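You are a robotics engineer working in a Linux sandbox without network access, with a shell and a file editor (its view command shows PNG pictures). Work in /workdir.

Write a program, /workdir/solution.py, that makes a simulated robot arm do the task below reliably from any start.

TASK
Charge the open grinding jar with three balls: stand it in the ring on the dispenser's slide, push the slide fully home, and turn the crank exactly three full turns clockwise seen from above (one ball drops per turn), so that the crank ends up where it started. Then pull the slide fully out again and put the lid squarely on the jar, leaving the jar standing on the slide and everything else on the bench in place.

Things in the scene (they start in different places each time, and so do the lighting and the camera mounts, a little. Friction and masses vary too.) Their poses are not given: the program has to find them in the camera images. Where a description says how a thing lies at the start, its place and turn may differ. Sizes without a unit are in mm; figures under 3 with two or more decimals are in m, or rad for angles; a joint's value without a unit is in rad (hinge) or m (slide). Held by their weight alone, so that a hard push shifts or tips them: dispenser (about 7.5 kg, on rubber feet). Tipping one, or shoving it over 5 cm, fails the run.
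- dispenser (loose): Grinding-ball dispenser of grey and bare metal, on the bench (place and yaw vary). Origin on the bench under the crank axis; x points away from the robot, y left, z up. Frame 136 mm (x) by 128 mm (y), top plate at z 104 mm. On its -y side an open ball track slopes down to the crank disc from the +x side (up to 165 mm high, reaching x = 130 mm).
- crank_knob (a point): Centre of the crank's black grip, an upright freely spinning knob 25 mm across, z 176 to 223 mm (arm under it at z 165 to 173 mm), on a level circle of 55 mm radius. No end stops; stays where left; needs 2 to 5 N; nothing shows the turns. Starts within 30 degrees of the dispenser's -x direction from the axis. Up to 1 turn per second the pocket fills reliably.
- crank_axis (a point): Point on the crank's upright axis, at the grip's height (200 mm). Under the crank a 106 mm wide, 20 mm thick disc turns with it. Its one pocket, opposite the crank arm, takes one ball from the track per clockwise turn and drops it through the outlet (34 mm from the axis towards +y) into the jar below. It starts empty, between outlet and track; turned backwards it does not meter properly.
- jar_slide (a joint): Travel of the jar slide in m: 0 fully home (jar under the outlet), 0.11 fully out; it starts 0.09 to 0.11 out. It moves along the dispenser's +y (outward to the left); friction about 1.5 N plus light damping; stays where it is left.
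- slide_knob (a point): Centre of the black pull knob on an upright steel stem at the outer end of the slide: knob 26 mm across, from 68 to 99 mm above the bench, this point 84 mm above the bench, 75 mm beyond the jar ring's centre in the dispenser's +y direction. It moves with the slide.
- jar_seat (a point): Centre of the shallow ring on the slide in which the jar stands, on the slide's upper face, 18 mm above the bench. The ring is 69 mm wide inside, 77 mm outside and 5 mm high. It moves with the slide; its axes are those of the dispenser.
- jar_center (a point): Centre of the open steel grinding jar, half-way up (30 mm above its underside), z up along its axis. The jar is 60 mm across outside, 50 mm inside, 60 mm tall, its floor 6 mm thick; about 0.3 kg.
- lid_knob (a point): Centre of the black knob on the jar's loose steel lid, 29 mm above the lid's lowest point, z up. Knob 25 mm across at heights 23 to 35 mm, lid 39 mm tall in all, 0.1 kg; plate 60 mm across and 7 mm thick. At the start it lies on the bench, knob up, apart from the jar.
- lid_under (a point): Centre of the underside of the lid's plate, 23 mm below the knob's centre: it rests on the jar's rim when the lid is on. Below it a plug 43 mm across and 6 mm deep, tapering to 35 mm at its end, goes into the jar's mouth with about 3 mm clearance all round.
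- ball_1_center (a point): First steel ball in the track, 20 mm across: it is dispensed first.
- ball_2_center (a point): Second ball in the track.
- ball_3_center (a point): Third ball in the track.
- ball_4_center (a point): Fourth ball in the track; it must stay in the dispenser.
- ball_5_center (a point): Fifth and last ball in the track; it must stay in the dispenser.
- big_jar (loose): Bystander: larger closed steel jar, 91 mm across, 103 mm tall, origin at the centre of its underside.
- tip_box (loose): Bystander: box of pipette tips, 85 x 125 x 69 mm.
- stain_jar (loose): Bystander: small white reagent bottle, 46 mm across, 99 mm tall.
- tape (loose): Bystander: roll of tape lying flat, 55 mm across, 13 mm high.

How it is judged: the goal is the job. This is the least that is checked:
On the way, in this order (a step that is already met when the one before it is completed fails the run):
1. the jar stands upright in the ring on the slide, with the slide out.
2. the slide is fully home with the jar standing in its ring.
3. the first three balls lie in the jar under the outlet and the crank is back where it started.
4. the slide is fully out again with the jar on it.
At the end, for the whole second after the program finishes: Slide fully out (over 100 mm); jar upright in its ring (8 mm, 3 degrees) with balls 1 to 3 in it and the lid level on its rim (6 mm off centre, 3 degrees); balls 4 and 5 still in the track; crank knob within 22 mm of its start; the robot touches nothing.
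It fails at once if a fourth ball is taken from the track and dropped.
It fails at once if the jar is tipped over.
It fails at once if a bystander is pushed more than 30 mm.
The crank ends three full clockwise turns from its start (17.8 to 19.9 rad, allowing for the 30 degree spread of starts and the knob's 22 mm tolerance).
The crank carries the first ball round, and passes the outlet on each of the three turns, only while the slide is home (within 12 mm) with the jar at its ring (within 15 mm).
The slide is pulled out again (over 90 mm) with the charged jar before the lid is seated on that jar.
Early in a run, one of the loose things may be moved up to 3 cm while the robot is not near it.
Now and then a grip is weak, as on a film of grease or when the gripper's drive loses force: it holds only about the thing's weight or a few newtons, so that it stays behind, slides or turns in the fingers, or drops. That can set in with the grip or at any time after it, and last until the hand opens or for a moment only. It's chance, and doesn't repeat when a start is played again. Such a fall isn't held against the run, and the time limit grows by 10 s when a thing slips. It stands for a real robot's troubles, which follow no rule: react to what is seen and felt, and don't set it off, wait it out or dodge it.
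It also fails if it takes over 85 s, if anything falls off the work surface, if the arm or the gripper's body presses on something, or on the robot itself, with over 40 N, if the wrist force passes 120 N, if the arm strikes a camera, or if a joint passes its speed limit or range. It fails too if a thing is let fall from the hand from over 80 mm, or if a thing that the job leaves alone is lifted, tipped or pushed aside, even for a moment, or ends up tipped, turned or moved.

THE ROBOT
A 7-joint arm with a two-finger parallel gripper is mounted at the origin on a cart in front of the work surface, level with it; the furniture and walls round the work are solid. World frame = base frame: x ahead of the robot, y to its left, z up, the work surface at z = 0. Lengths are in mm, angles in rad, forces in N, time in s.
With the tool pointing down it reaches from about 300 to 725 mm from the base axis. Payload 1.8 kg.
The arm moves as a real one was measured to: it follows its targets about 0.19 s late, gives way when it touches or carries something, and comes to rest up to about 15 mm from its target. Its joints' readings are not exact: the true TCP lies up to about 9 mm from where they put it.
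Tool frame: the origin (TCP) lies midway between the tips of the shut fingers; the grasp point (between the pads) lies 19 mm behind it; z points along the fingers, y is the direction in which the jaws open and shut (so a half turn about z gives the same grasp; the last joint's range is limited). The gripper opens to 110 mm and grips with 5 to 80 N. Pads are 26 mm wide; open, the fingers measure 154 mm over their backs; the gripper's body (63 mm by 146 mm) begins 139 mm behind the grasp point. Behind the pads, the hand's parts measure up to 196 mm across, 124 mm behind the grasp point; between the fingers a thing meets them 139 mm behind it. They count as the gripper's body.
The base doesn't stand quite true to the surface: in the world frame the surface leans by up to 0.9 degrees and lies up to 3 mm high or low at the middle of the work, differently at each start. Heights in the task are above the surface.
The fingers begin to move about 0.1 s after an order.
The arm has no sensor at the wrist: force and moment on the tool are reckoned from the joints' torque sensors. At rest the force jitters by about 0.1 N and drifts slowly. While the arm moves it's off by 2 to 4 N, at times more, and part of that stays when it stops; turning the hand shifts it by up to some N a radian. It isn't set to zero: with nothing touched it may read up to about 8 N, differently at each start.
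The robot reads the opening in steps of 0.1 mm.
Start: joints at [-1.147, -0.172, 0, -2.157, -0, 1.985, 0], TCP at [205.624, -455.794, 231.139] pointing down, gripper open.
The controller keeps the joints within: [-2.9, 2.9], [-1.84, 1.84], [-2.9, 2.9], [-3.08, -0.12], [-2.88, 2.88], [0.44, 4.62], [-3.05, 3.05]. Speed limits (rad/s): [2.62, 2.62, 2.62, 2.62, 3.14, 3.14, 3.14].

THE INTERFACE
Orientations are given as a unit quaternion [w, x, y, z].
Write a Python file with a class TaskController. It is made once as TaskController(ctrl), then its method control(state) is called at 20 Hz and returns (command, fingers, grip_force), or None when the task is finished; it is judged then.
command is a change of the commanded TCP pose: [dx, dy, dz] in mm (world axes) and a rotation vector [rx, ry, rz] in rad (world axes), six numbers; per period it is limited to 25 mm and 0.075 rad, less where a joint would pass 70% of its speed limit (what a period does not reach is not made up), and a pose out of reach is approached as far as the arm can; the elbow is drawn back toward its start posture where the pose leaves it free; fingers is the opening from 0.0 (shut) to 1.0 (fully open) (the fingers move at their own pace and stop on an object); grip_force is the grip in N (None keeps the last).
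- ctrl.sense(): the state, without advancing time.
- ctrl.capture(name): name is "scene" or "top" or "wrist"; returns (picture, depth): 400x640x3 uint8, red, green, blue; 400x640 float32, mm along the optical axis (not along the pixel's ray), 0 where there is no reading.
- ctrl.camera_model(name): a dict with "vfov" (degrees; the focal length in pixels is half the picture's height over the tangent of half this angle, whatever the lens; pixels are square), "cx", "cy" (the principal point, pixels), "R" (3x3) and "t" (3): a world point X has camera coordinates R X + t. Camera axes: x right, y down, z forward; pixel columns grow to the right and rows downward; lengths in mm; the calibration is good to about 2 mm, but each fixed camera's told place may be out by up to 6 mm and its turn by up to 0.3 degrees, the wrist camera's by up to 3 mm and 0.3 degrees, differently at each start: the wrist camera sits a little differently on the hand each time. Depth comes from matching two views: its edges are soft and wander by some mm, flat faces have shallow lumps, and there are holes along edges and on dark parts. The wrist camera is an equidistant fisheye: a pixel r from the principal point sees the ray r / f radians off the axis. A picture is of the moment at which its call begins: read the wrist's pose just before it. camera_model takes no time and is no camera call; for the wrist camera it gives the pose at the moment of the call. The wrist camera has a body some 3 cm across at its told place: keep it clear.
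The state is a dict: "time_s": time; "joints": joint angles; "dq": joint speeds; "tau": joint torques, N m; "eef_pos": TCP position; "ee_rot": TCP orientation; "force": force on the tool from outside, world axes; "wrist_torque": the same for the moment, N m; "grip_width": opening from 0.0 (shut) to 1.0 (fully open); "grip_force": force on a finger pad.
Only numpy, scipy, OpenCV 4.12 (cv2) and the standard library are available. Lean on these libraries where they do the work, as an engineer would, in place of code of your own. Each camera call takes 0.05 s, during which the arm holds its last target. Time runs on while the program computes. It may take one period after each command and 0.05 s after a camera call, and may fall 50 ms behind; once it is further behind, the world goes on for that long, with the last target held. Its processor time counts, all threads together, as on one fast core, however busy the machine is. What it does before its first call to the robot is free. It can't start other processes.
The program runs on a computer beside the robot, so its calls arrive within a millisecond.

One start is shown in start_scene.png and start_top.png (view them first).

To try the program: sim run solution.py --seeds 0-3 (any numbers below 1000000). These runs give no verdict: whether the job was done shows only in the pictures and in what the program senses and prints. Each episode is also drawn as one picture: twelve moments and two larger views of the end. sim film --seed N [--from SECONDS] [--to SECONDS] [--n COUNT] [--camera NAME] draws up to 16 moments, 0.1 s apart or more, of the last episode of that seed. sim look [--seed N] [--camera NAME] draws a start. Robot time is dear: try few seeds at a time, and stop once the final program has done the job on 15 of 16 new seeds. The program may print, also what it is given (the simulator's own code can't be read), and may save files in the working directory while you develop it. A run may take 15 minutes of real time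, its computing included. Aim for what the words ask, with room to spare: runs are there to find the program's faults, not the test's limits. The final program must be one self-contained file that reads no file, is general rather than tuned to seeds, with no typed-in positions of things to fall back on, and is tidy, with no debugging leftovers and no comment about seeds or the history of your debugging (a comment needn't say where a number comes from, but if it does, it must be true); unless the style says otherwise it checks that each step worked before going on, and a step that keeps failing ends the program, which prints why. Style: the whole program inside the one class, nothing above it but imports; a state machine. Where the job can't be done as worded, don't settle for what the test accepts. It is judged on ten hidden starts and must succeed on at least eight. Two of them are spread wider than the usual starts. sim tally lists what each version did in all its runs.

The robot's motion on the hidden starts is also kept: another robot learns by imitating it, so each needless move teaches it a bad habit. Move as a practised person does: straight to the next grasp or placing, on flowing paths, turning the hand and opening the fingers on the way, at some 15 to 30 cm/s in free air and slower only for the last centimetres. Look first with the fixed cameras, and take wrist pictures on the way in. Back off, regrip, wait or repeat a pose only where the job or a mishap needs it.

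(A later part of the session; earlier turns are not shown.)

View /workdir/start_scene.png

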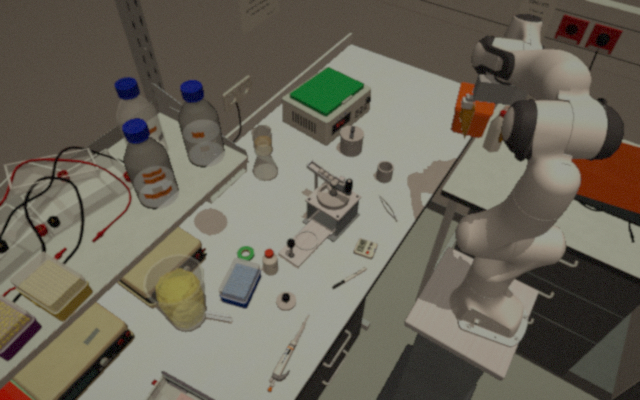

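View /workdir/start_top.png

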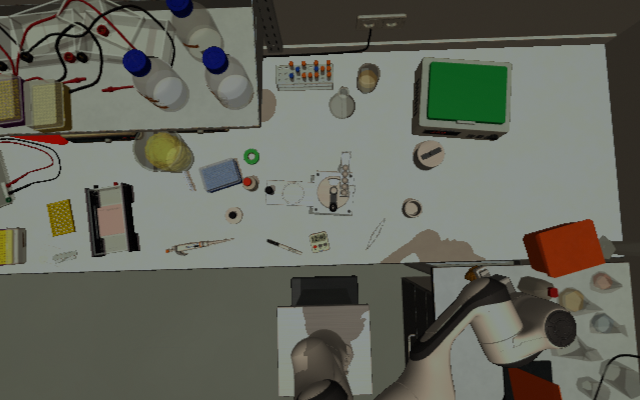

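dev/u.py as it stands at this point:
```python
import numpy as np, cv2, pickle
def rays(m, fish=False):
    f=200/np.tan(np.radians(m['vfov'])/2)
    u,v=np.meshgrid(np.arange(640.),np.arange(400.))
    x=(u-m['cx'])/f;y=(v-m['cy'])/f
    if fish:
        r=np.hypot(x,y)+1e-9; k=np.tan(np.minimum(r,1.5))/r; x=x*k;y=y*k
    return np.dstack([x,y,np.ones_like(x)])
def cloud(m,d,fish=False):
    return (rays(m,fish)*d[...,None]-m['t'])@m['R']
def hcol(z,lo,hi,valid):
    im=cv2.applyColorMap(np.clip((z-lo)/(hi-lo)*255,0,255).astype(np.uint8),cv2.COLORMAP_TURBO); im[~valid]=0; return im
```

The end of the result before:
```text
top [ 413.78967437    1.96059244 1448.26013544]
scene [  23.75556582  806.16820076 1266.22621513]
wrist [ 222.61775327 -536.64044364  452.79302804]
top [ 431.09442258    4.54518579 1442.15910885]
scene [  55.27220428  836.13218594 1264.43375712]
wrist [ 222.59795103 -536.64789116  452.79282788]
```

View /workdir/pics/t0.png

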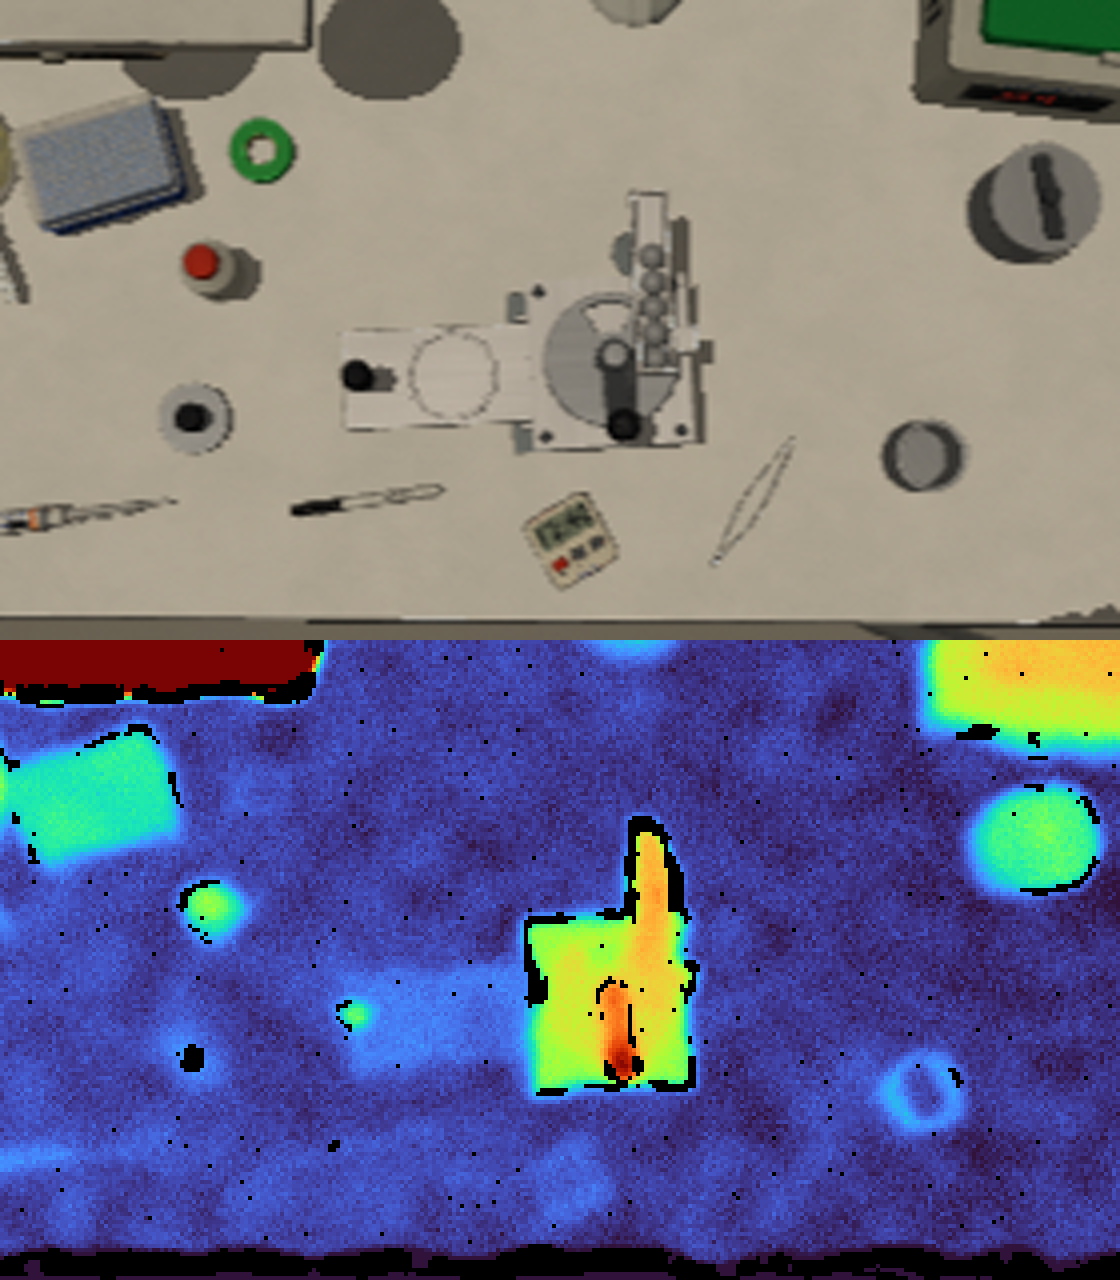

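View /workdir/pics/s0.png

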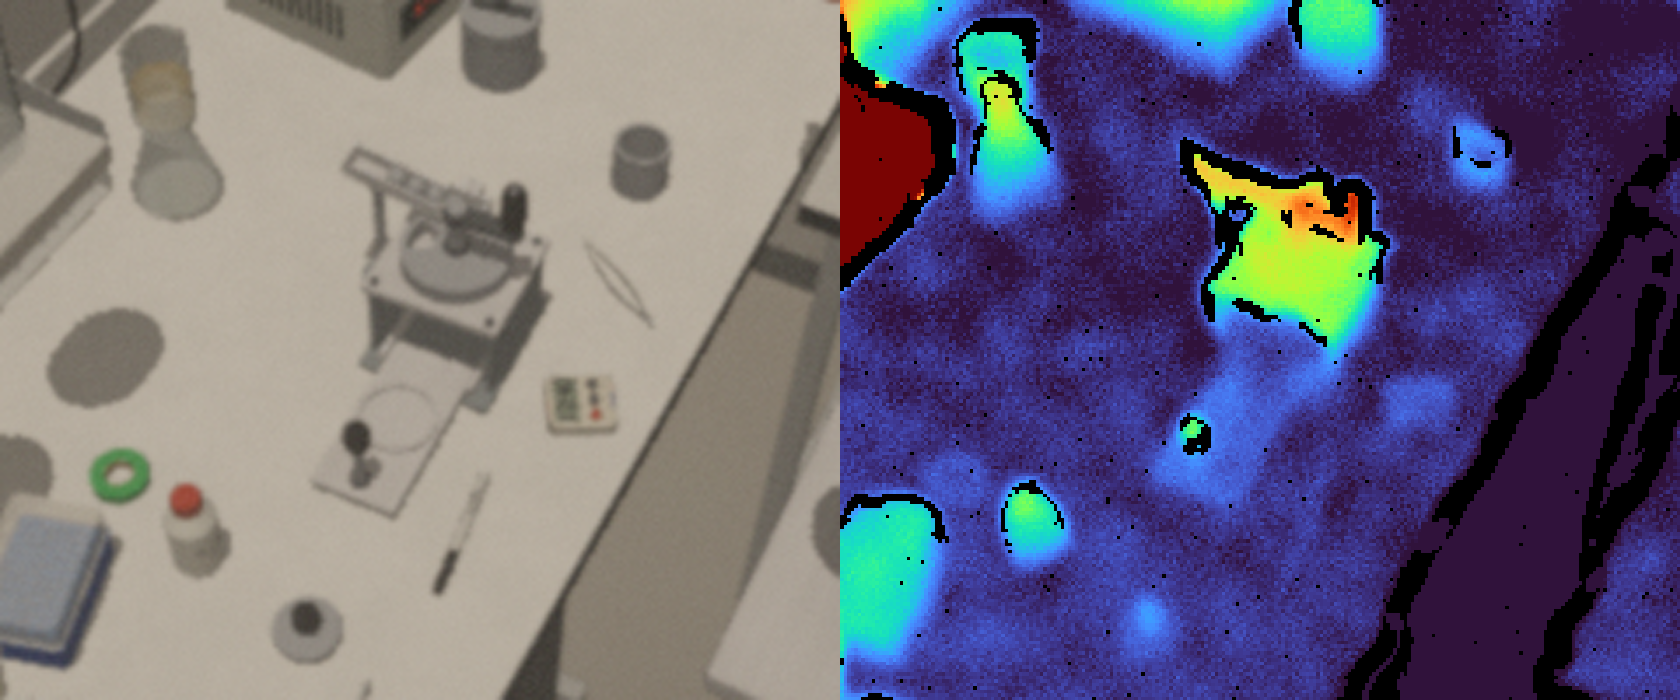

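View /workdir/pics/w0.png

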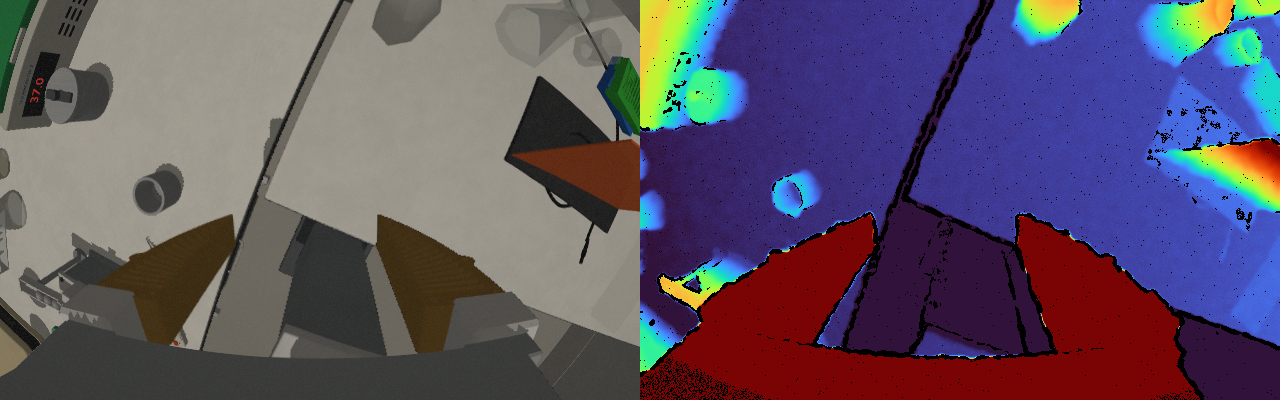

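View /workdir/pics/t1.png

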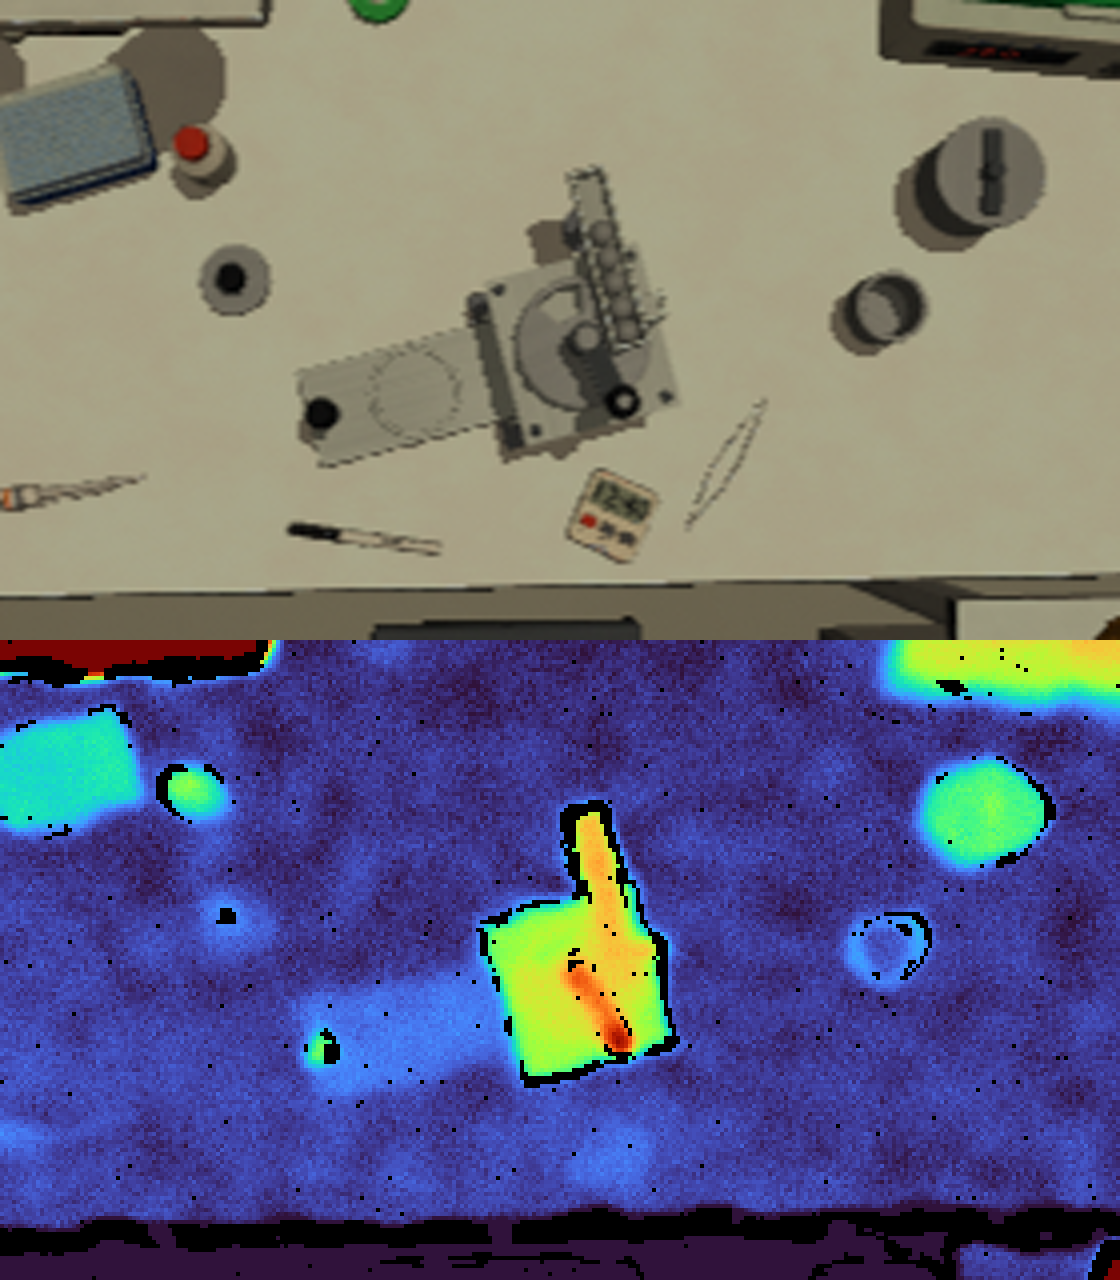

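```bash
cd /workdir; for s in 2 3 4 5 6 7 8 9 10 11 12 13; do sim look --seed $s --camera top; done; ls pics
```

```text
picture: /workdir/pics/look_1.png
picture: /workdir/pics/look_2.png
picture: /workdir/pics/look_3.png
picture: /workdir/pics/look_4.png
picture: /workdir/pics/look_5.png
picture: /workdir/pics/look_6.png
picture: /workdir/pics/look_7.png
picture: /workdir/pics/look_8.png
picture: /workdir/pics/look_9.png
picture: /workdir/pics/look_10.png
picture: /workdir/pics/look_11.png
picture: /workdir/pics/look_12.png
look_1.png
look_10.png
look_11.png
look_12.png
look_2.png
look_3.png
look_4.png
look_5.png
look_6.png
look_7.png
look_8.png
look_9.png
s0.png
s1.png
t0.png
t1.png
w0.png
w1.png
```

```bash
cd /workdir; python3 -c "
import cv2,numpy as np
I=[cv2.imread(f'pics/look_{i}.png') for i in range(1,13)]
print(I[0].shape)
I=[cv2.resize(i[90:290,170:490],None,fx=1.9,fy=1.9,interpolation=cv2.INTER_CUBIC) for i in I]
cv2.imwrite('pics/m.png',np.vstack([np.hstack(I[k:k+3]) for k in range(0,12,3)]))"
```

View /workdir/pics/m.png

```text
(400, 640, 3)
```

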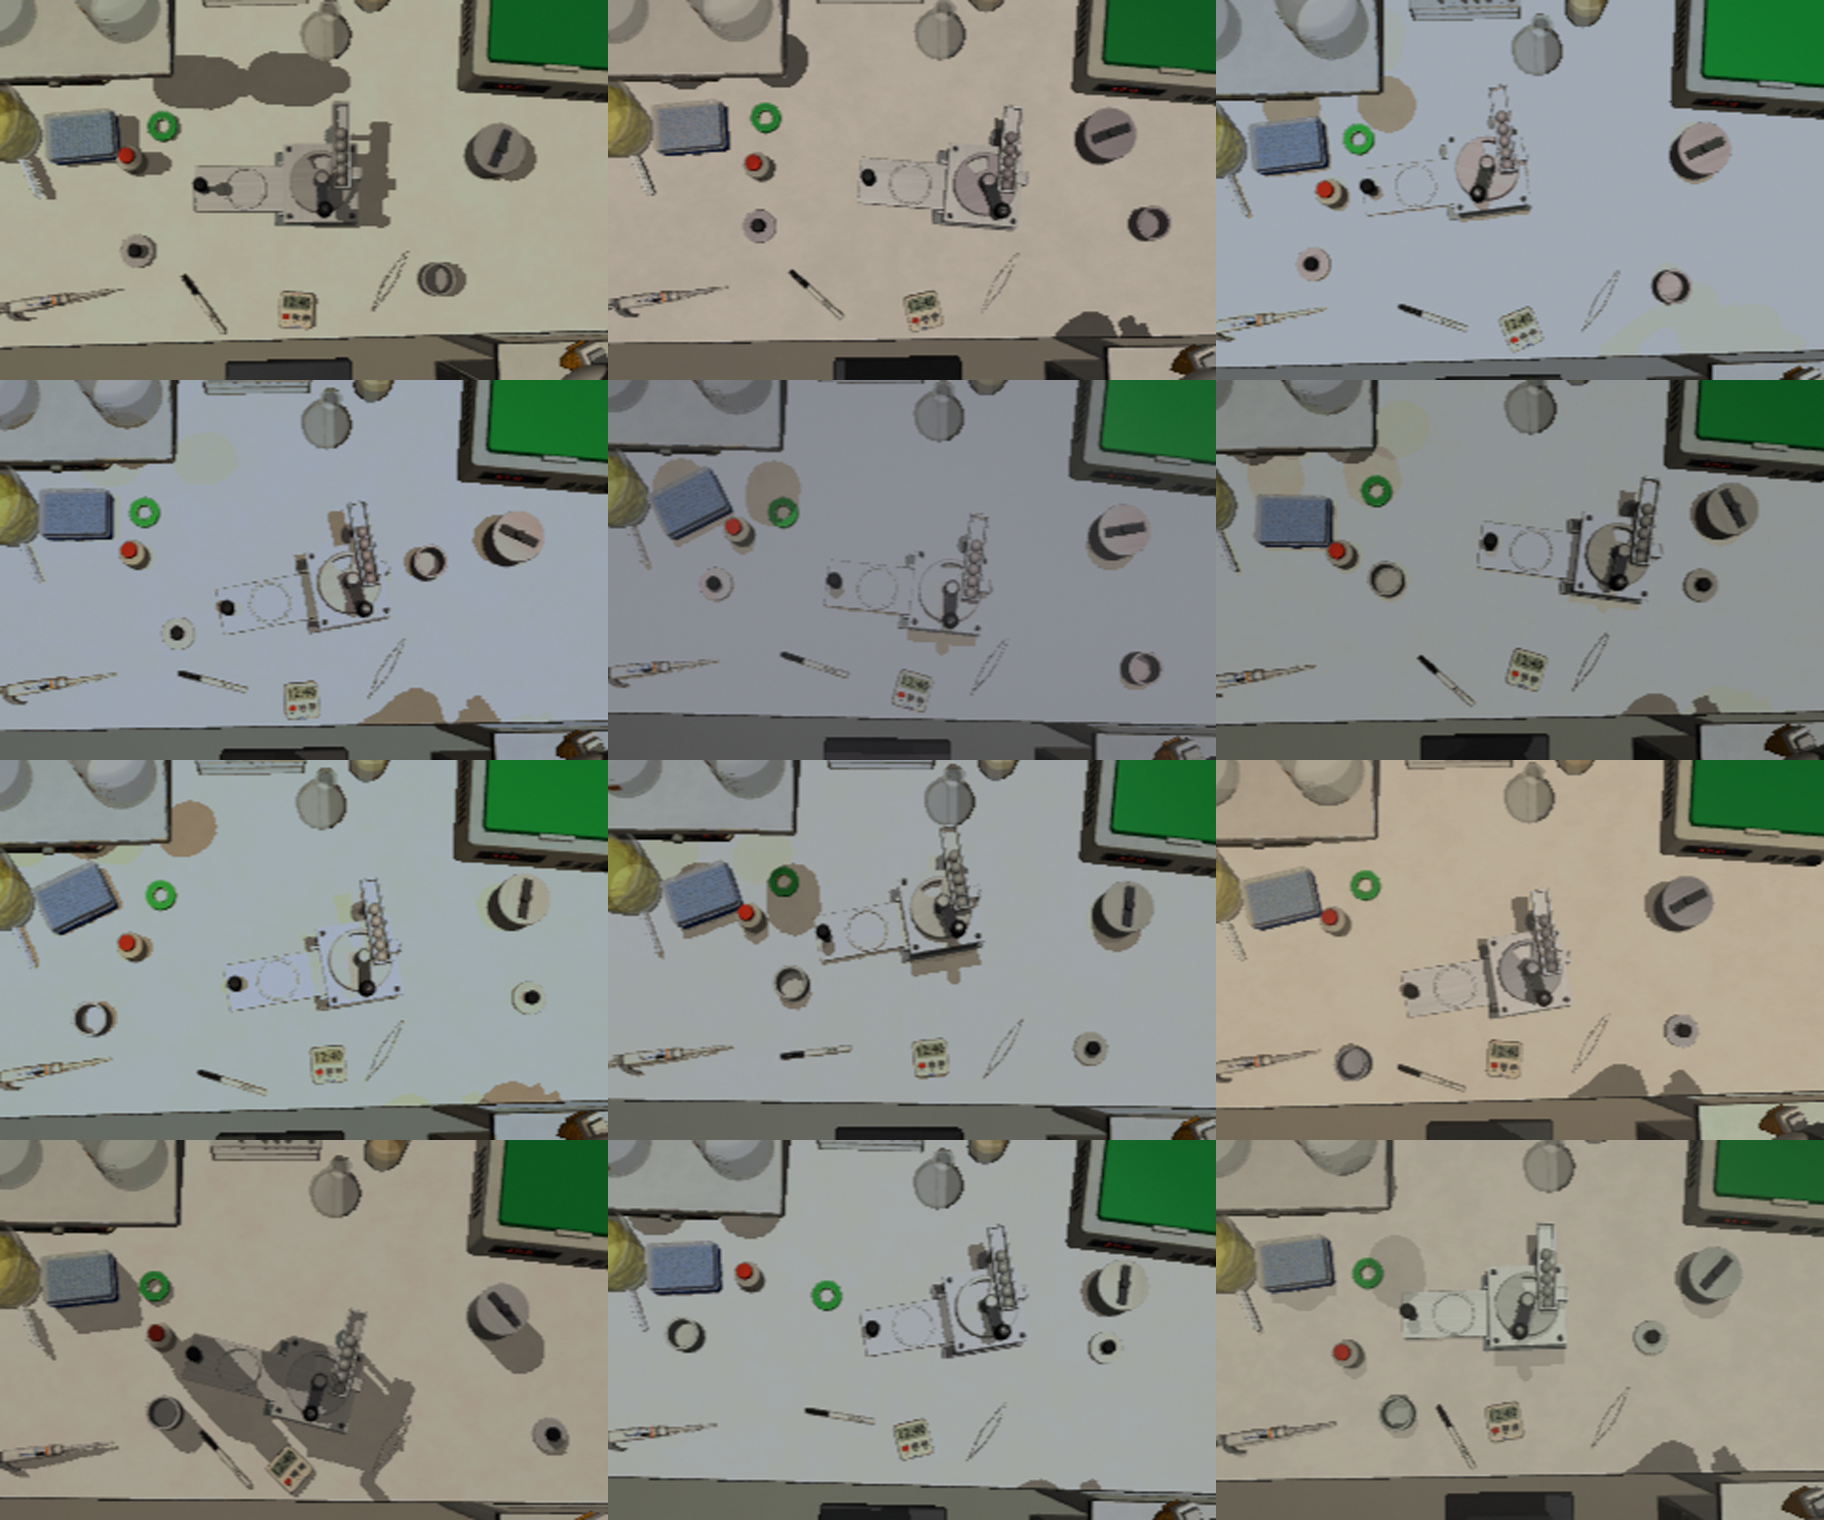

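```bash
cd /workdir; cat > dev/p0.py <<'E'
from u import *
d=pickle.load(open('/workdir/data/g10358_0.pkl','rb'))
m,im,dp=d['top']
def at(u,v,z):
    u=190+u/4-.375;v=120+v/4-.375
    f=200/np.tan(np.radians(m['vfov'])/2);r=m['R'].T@np.array([(u-m['cx'])/f,(v-m['cy'])/f,1]);c=-m['R'].T@m['t']
    return (c+r*(z-c[2])/r[2]).round(1)
print('hub',at(614,354,175),'ck',at(623,425,215),'sk',at(356,375,90),'ring',at(453,375,20),'jar',at(930,456,60),'lid',at(190,417,33),'edge',at(600,620,0))
print(np.abs(d['top'][2]-d['top2'][2])[150:250,200:400][(dp[150:250,200:400]>0)&(d['top2'][2][150:250,200:400]>0)].mean())
E
python3 dev/p0.py
```

```text
hub [506.9 -62.8 175. ] ck [451.8 -67.2 215. ] sk [495.6 142.   90. ] ring [500.   66.5  20. ] jar [ 431.8 -328.4   60. ] lid [463.3 287.5  33. ] edge [292.6 -59.1   0. ]
4.315085
```

```bash
cd /workdir; cat > dev/id1.py <<'E'
import numpy as np, pickle
from scipy.spatial.transform import Rotation as Rot
class TaskController:
    def __init__(s, ctrl):
        s.c=ctrl; s.g=s.run(); s.log=[]; s.pics=[]
        s.p=np.array([205.624,-455.794,231.139,-1.147]); s.f=1.0
    def control(s, st):
        s.st=st
        try: q=next(s.g)
        except StopIteration:
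            pickle.dump((s.log,s.pics),open('/workdir/data/id1.pkl','wb')); return None
        d=q-s.p; s.p=q.copy(); s.log.append((st,q.copy()))
        return [d[0],d[1],d[2],0,0,d[3]], s.f, 30
    def mv(s,q,T,w=0.8,pic=True):
        a=s.p.copy(); q=np.array(q,float); n=int(T*20)
        for i in range(1,n+1):
            u=i/n; yield a+(q-a)*(3*u*u-2*u**3)
        for i in range(int(w*20)): yield q
        if pic:
            st=s.c.sense(); m=s.c.camera_model('wrist'); s.pics.append((st,m)+tuple(s.c.capture('wrist')))
    def run(s):
        yield from s.mv([432,-328,170,0],1.8)
        yield from s.mv([432,-328,100,0],0.7)
        yield from s.mv([400,-280,280,0],1.2,0.2,False)
        yield from s.mv([420,-50,280,0.5],1.4)
        yield from s.mv([500,67,150,1.6],1.6)
        yield from s.mv([496,142,130,1.6],0.8)
        yield from s.mv([463,287,100,1.6],1.0)
        yield from s.mv([480,100,260,1.6],1.4,0.1,False)
        yield from s.mv([452,-63,260,1.6],1.0)
        a=0
        for w,n in ((2.0,63),(3.5,54)):
            for i in range(n):
                a+=w*0.05; yield np.array([507-55*np.cos(a),-63+55*np.sin(a),260,1.6])
        for i in range(15): yield s.p
        for k in (3,3,-3,-3,-3):
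            yield from s.mv(s.p+[k,k,k,0],0.1,0.5,False)
E
sim run dev/id1.py --seeds 0
cat > dev/plot.py <<'E'
import numpy as np,cv2
def plot(fn,t,panels,W=1500,H=220):
    out=[];cols=[(0,0,220),(0,150,0),(220,0,0),(0,0,0),(200,0,200),(0,170,200),(150,150,0)]
    for name,Y in panels:
        Y=np.array(Y,float).reshape(len(t),-1); im=np.full((H,W,3),255,np.uint8)
        lo,hi=np.nanmin(Y),np.nanmax(Y); hi+=1e-6
        fx=lambda x:50+(x-t[0])/(t[-1]-t[0])*(W-60); fy=lambda y:H-15-(y-lo)/(hi-lo)*(H-30)
        st=10**np.floor(np.log10((hi-lo)/2)); st*=1 if (hi-lo)/st<8 else (2 if (hi-lo)/st<14 else 5)
        for y in np.arange(np.ceil(lo/st)*st,hi,st):
            cv2.line(im,(50,int(fy(y))),(W,int(fy(y))),(225,)*3 if abs(y)>1e-9 else (150,)*3); cv2.putText(im,'%.3g'%(y if abs(y)>1e-9 else 0),(2,int(fy(y))+4),0,.4,(0,0,0))
        for x in range(int(np.ceil(t[0])),int(t[-1])+1):
            cv2.line(im,(int(fx(x)),0),(int(fx(x)),H),(230,)*3); cv2.putText(im,str(x),(int(fx(x)),H-2),0,.4,(0,0,0))
        for k in range(Y.shape[1]):
            cv2.polylines(im,[np.c_[fx(np.array(t)),fy(Y[:,k])].astype(np.int32)],False,cols[k],1,cv2.LINE_AA)
        cv2.putText(im,name,(60,14),0,.5,(0,0,0)); out.append(im)
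    cv2.imwrite(fn,np.vstack(out))
E
cat > dev/a1.py <<'E'
from u import *; from plot import plot
from scipy.spatial.transform import Rotation as Rot
log,pics=pickle.load(open('/workdir/data/id1.pkl','rb'))
t=np.array([s['time_s'] for s,q in log]);Q=np.array([q for s,q in log]);P=np.array([s['eef_pos'] for s,q in log])
Qd=np.c_[[np.interp(t-0.19-.03,t,Q[:,k]) for k in range(4)]].T
E=np.array([(Rot.from_quat(s['ee_rot'],scalar_first=True)*(Rot.from_euler('z',q[3])*Rot.from_euler('x',np.pi)).inv()).as_rotvec() for (s,_),q in zip(log,Qd)])
plot('/workdir/pics/p.png',t,[('cmd',Q[:,:3]),('P-cmd delayed',P-Qd[:,:3]),('rot err deg',np.degrees(E)),('F',[s['force'] for s,q in log]),('q',[s['joints'] for s,q in log])],H=260)
rows=[np.hstack([im[...,::-1],hcol(cloud(m,dp,True)[...,2],-10,130,dp>0)]) for st,m,im,dp in pics]
cv2.imwrite('/workdir/pics/w0.png',np.vstack(rows[:4]));cv2.imwrite('/workdir/pics/w1.png',np.vstack(rows[4:]))
E
python3 dev/a1.py
```

View /workdir/pics/p.png

View /workdir/pics/w0.png

View /workdir/pics/w1.png

```text
seed 0: ran (28.05 s)
  peaks (forces smoothed over 0.04 s; joint_speed as a share of its limit): {'wrist_N': 1.91, 'joint_speed': 0.24}
seed 0 drawn, picture: /workdir/pics/film_3_0.png
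1 run
```

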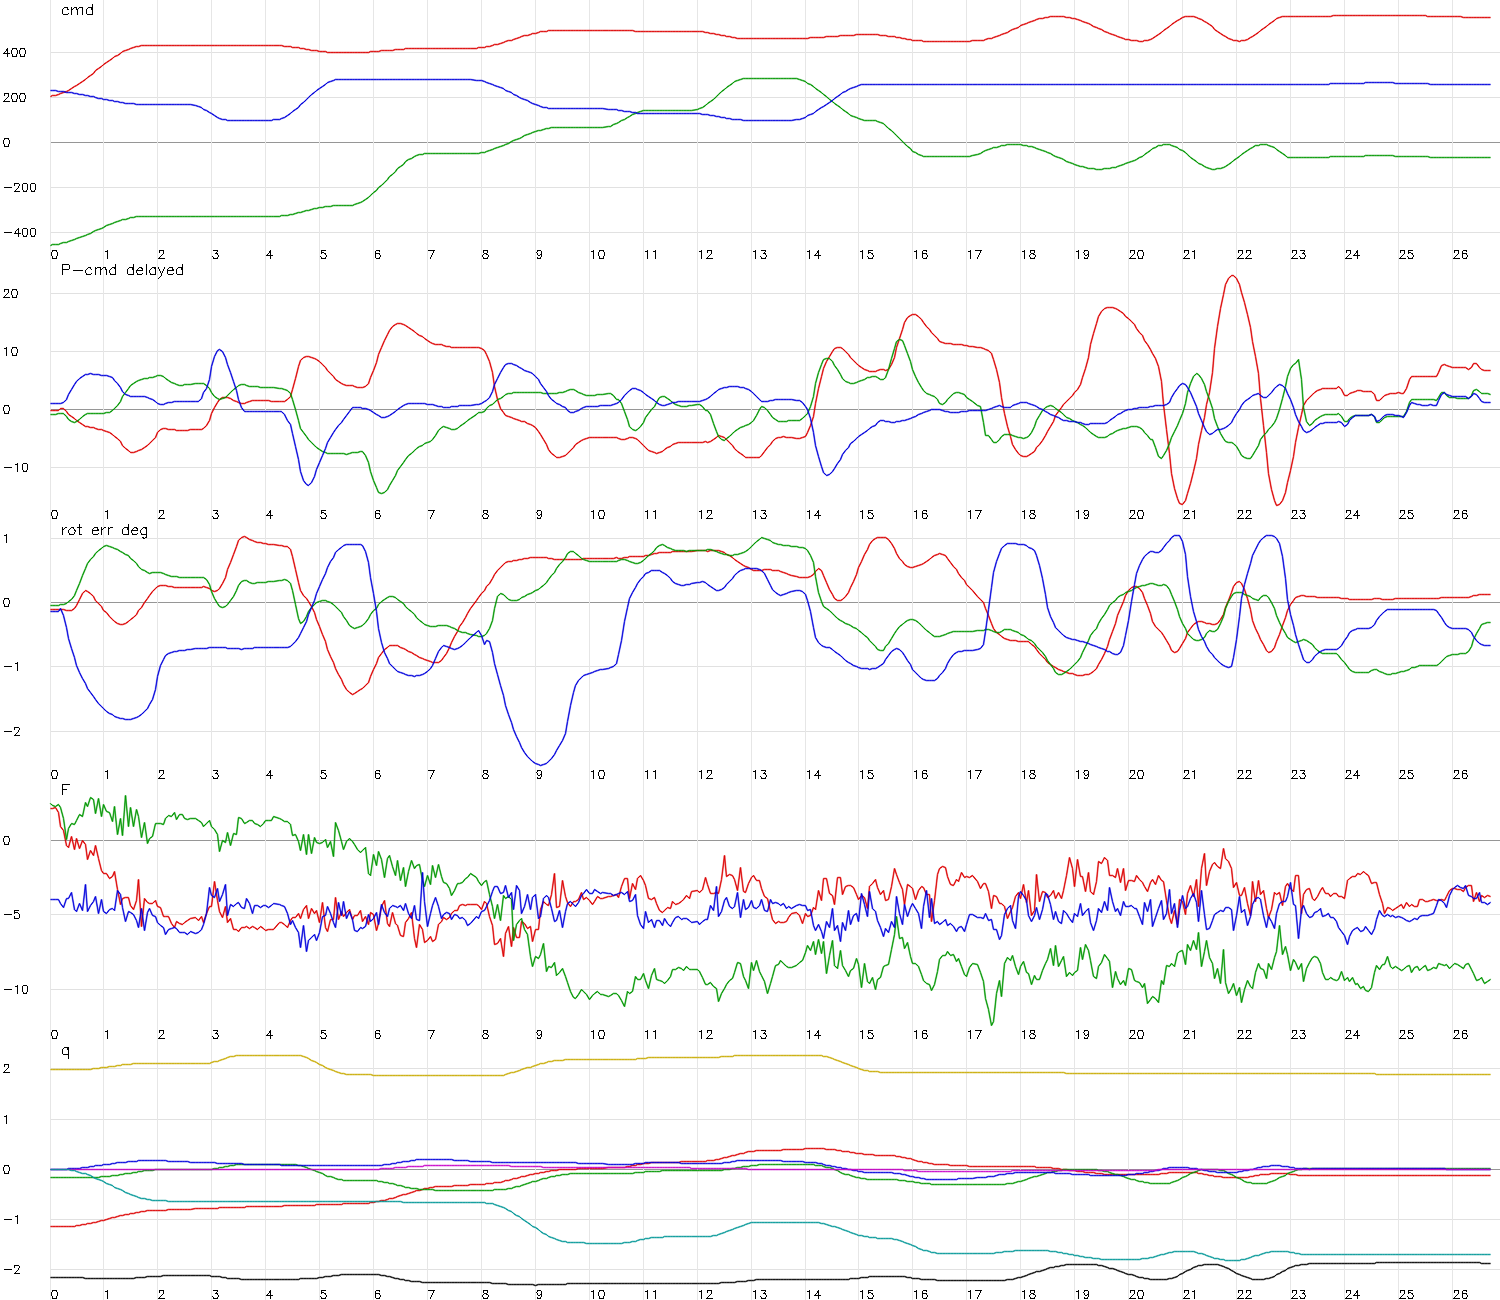

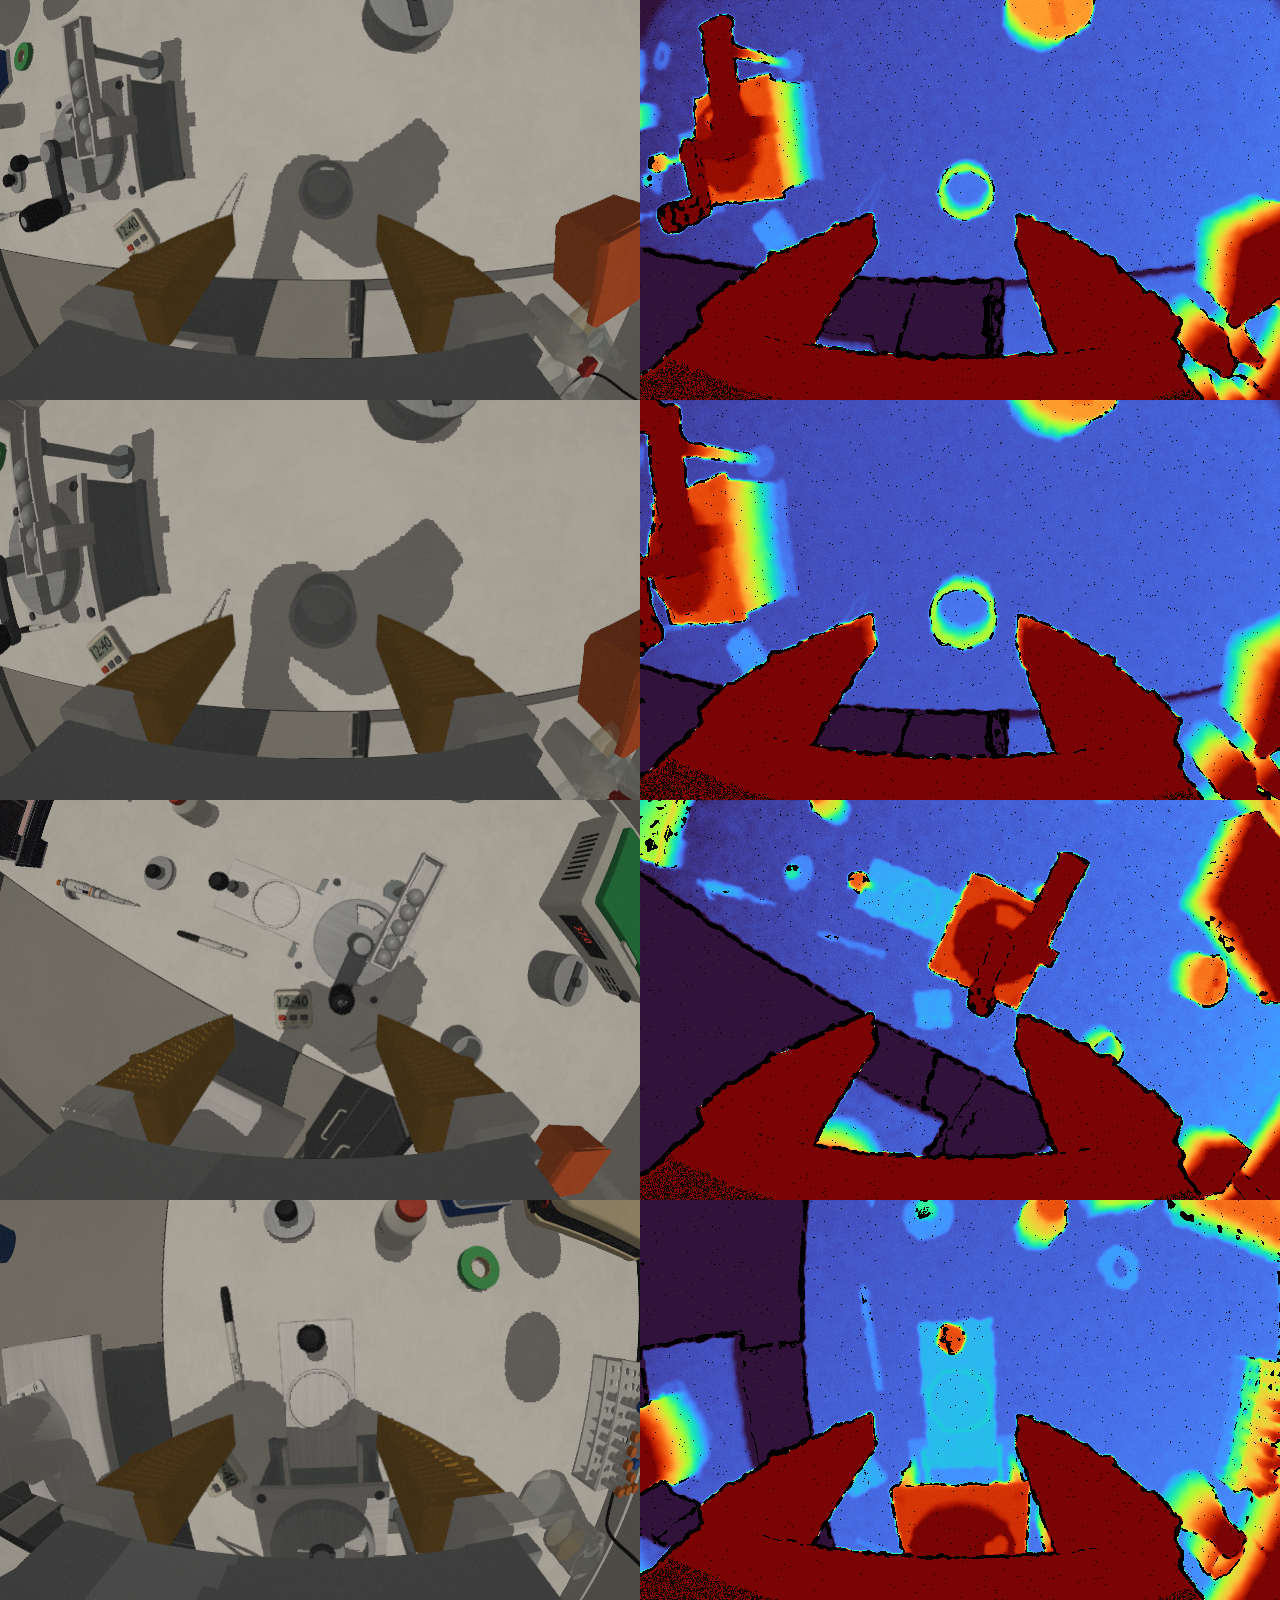

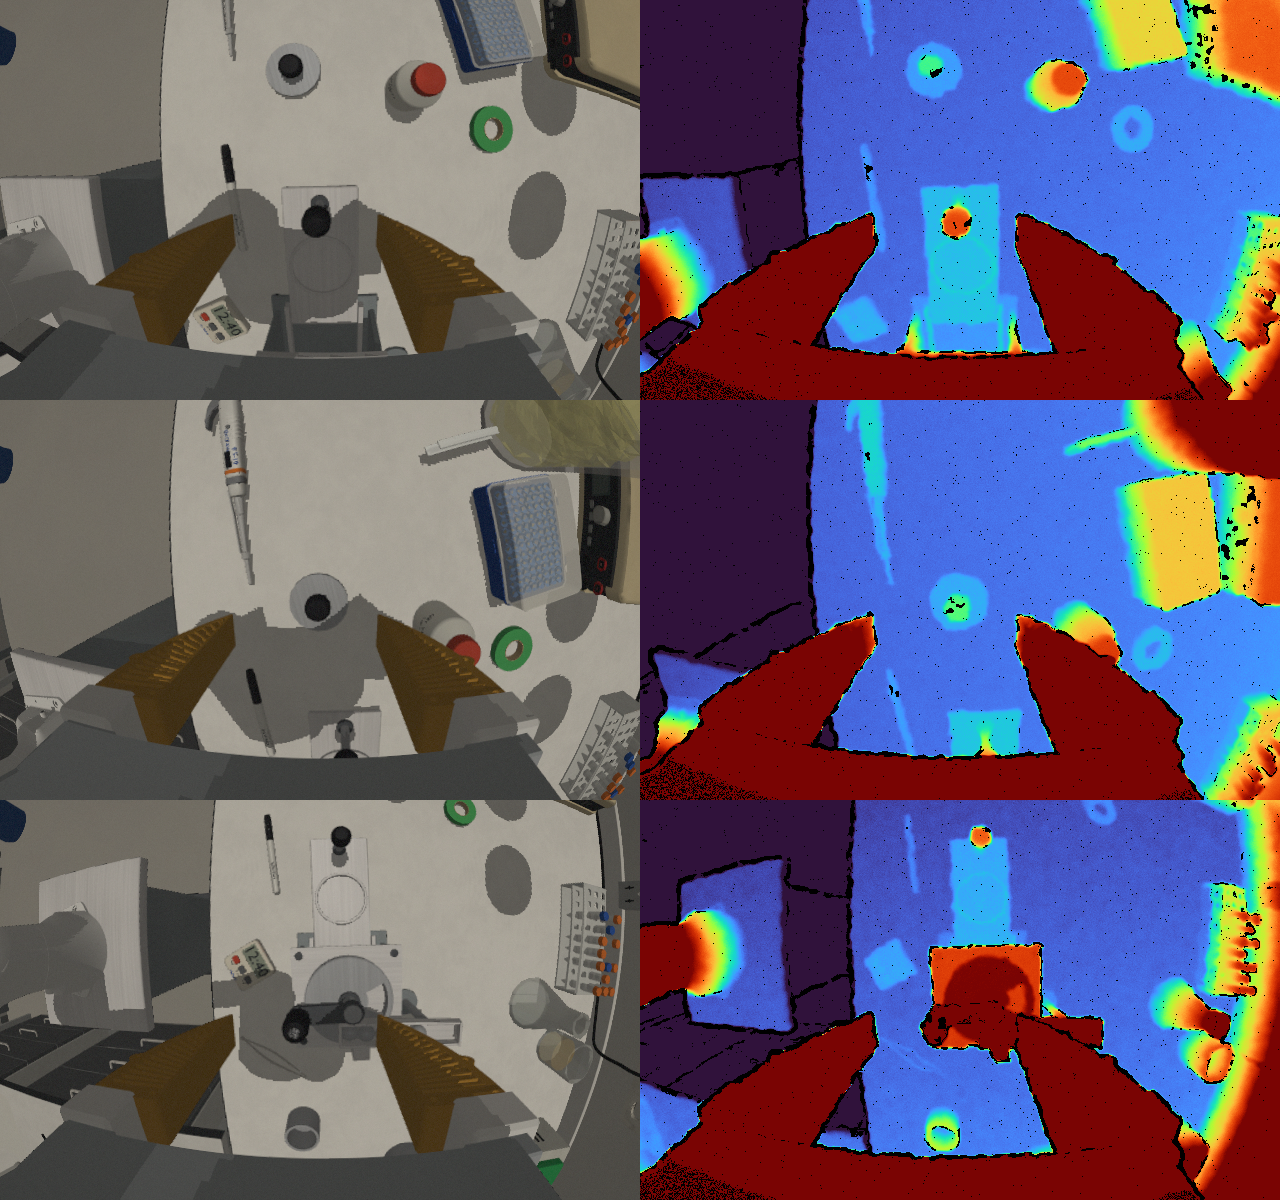

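```bash
cd /workdir; cat > dev/kin.py <<'E'
import numpy as np
from scipy.spatial.transform import Rotation as Rot
DH=[(0,333,0),(0,0,-1),(0,316,1),(82.5,0,1),(-82.5,384,-1),(0,0,1),(88,0,1)]
def fk(q,L=107+210):
    T=np.eye(4);ax=[];o=[]
    for (a,d,s),th in zip(DH,q):
        ca,sa=(1,0) if s==0 else (0,s);c,n=np.cos(th),np.sin(th)
        T=T@np.array([[c,-n,0,a],[n*ca,c*ca,-sa,-d*sa],[n*sa,c*sa,ca,d*ca],[0,0,0,1]]);ax.append(T[:3,2]);o.append(T[:3,3])
    p=T[:3,3]+L*T[:3,2];ax=np.array(ax)
    return p,T[:3,:3],np.vstack([np.cross(ax,p-np.array(o)).T,ax.T])
E
cat > dev/a2.py <<'E'
from u import *; from plot import plot; from kin import *
log,pics=pickle.load(open('/workdir/data/id1.pkl','rb'))
for s,_ in log[::150]:
    p,R,J=fk(s['joints'],0); print(R.T@(s['eef_pos']-p), (Rot.from_matrix(R).inv()*Rot.from_quat(s['ee_rot'],scalar_first=True)).as_rotvec())
L=(R.T@(s['eef_pos']-p))[2]
t=np.array([s['time_s'] for s,q in log]);Q=np.array([s['joints'] for s,q in log])
q0=np.array([-1.147,-0.172,0,-2.157,0,1.985,0])
W=np.array([1e-3]*3+[1]*3)
best=None
for k in (0,.005,.01,.02,.05,.1,.2):
    q=q0.copy();QC=[]
    for s,c in log:
        for it in range(3):
            p,R,J=fk(q,L);J=J*W[:,None]
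            e=np.r_[c[:3]-p,(Rot.from_euler('z',c[3])*Rot.from_euler('x',np.pi)*Rot.from_matrix(R).inv()).as_rotvec()]*W
            Jp=np.linalg.pinv(J);q=q+Jp@e+(k*(np.eye(7)-Jp@J)@(q0-q) if it==0 else 0)
        QC.append(q)
    QC=np.array(QC);Qd=np.array([np.interp(t-.22,t,QC[:,j]) for j in range(7)]).T
    r=np.sqrt(((Q-Qd)**2).mean(0));print(k,r.round(4))
    if best is None or r.sum()<best[0]:best=(r.sum(),QC,Qd)
_,QC,Qd=best
pickle.dump((t,Q,QC),open('/workdir/data/qq.pkl','wb'))
V=np.gradient(Qd,t,axis=0)
plot('/workdir/pics/p.png',t,[('j%d err mrad, vel/20'%(j+1),np.c_[(Qd-Q)[:,j]*1e3,V[:,j]*50]) for j in range(7)],H=190)
for st,m,im,dp in pics:
    P=cloud(m,dp,True);ok=(dp>0)&(np.abs(P[...,2])<25)&(P[...,0]>320)&(P[...,0]<750)&(np.abs(P[...,1])<500)
    X=P[ok];A=np.c_[X[:,:2]-st['eef_pos'][:2],np.ones(len(X))];k=np.ones(len(X),bool)
    for th in (8,4,3,2,2):
        c=np.linalg.lstsq(A[k],X[k,2],rcond=None)[0];r=X[:,2]-A@c;k=np.abs(r)<th
    print(st['eef_pos'].round(0),np.degrees(c[:2]).round(2),c[2].round(1),r[k].std().round(2),k.mean().round(2))
E
python3 dev/a2.py
```

View /workdir/pics/p.png

```text
[-1.86866781e-14 -7.08219489e-13  3.48300000e+02] [1.71097945e-15 1.35525272e-17 1.67352535e-18]
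[ 3.76028718e-13 -6.06775254e-13  3.48300000e+02] [ 1.23360523e-15  1.00744066e-15 -3.81520580e-16]
[ 6.85389326e-13 -1.35028227e-13  3.48300000e+02] [2.53703308e-16 1.64885466e-15 1.23124709e-17]
[6.40866025e-13 5.99986397e-14 3.48300000e+02] [-2.07706031e-16  1.66050984e-15  6.24390337e-18]
0 [0.3946 0.0343 0.3802 0.0243 0.0749 0.0183 0.0686]
0.005 [0.4108 0.0351 0.3959 0.0243 0.0774 0.0184 0.0703]
0.01 [0.4181 0.0355 0.4032 0.0243 0.0784 0.0184 0.0709]
0.02 [0.4256 0.0359 0.4112 0.0243 0.0786 0.0184 0.0706]
0.05 [0.4346 0.0357 0.4221 0.0243 0.0765 0.0181 0.0684]
0.1 [0.4393 0.0352 0.4281 0.0244 0.0745 0.0179 0.0666]
0.2 [0.442  0.0347 0.4315 0.0244 0.0732 0.0178 0.0655]
[ 429. -324.  171.] [-0.26 -0.63] 3.6 0.82 0.88
[ 433. -324.  100.] [-0.17 -0.51] 3.7 0.76 0.9
[431. -52. 281.] [ 0.19 -0.78] 5.2 0.9 0.81
[495.  70. 151.] [ 0.56 -0.66] 6.6 0.8 0.81
[490. 143. 131.] [ 0.69 -0.5 ] 7.2 0.78 0.83
[458. 285. 102.] [ 0.88 -0.13] 8.6 0.75 0.89
[463. -62. 260.] [ 0.31 -0.99] 5.5 0.88 0.79
```

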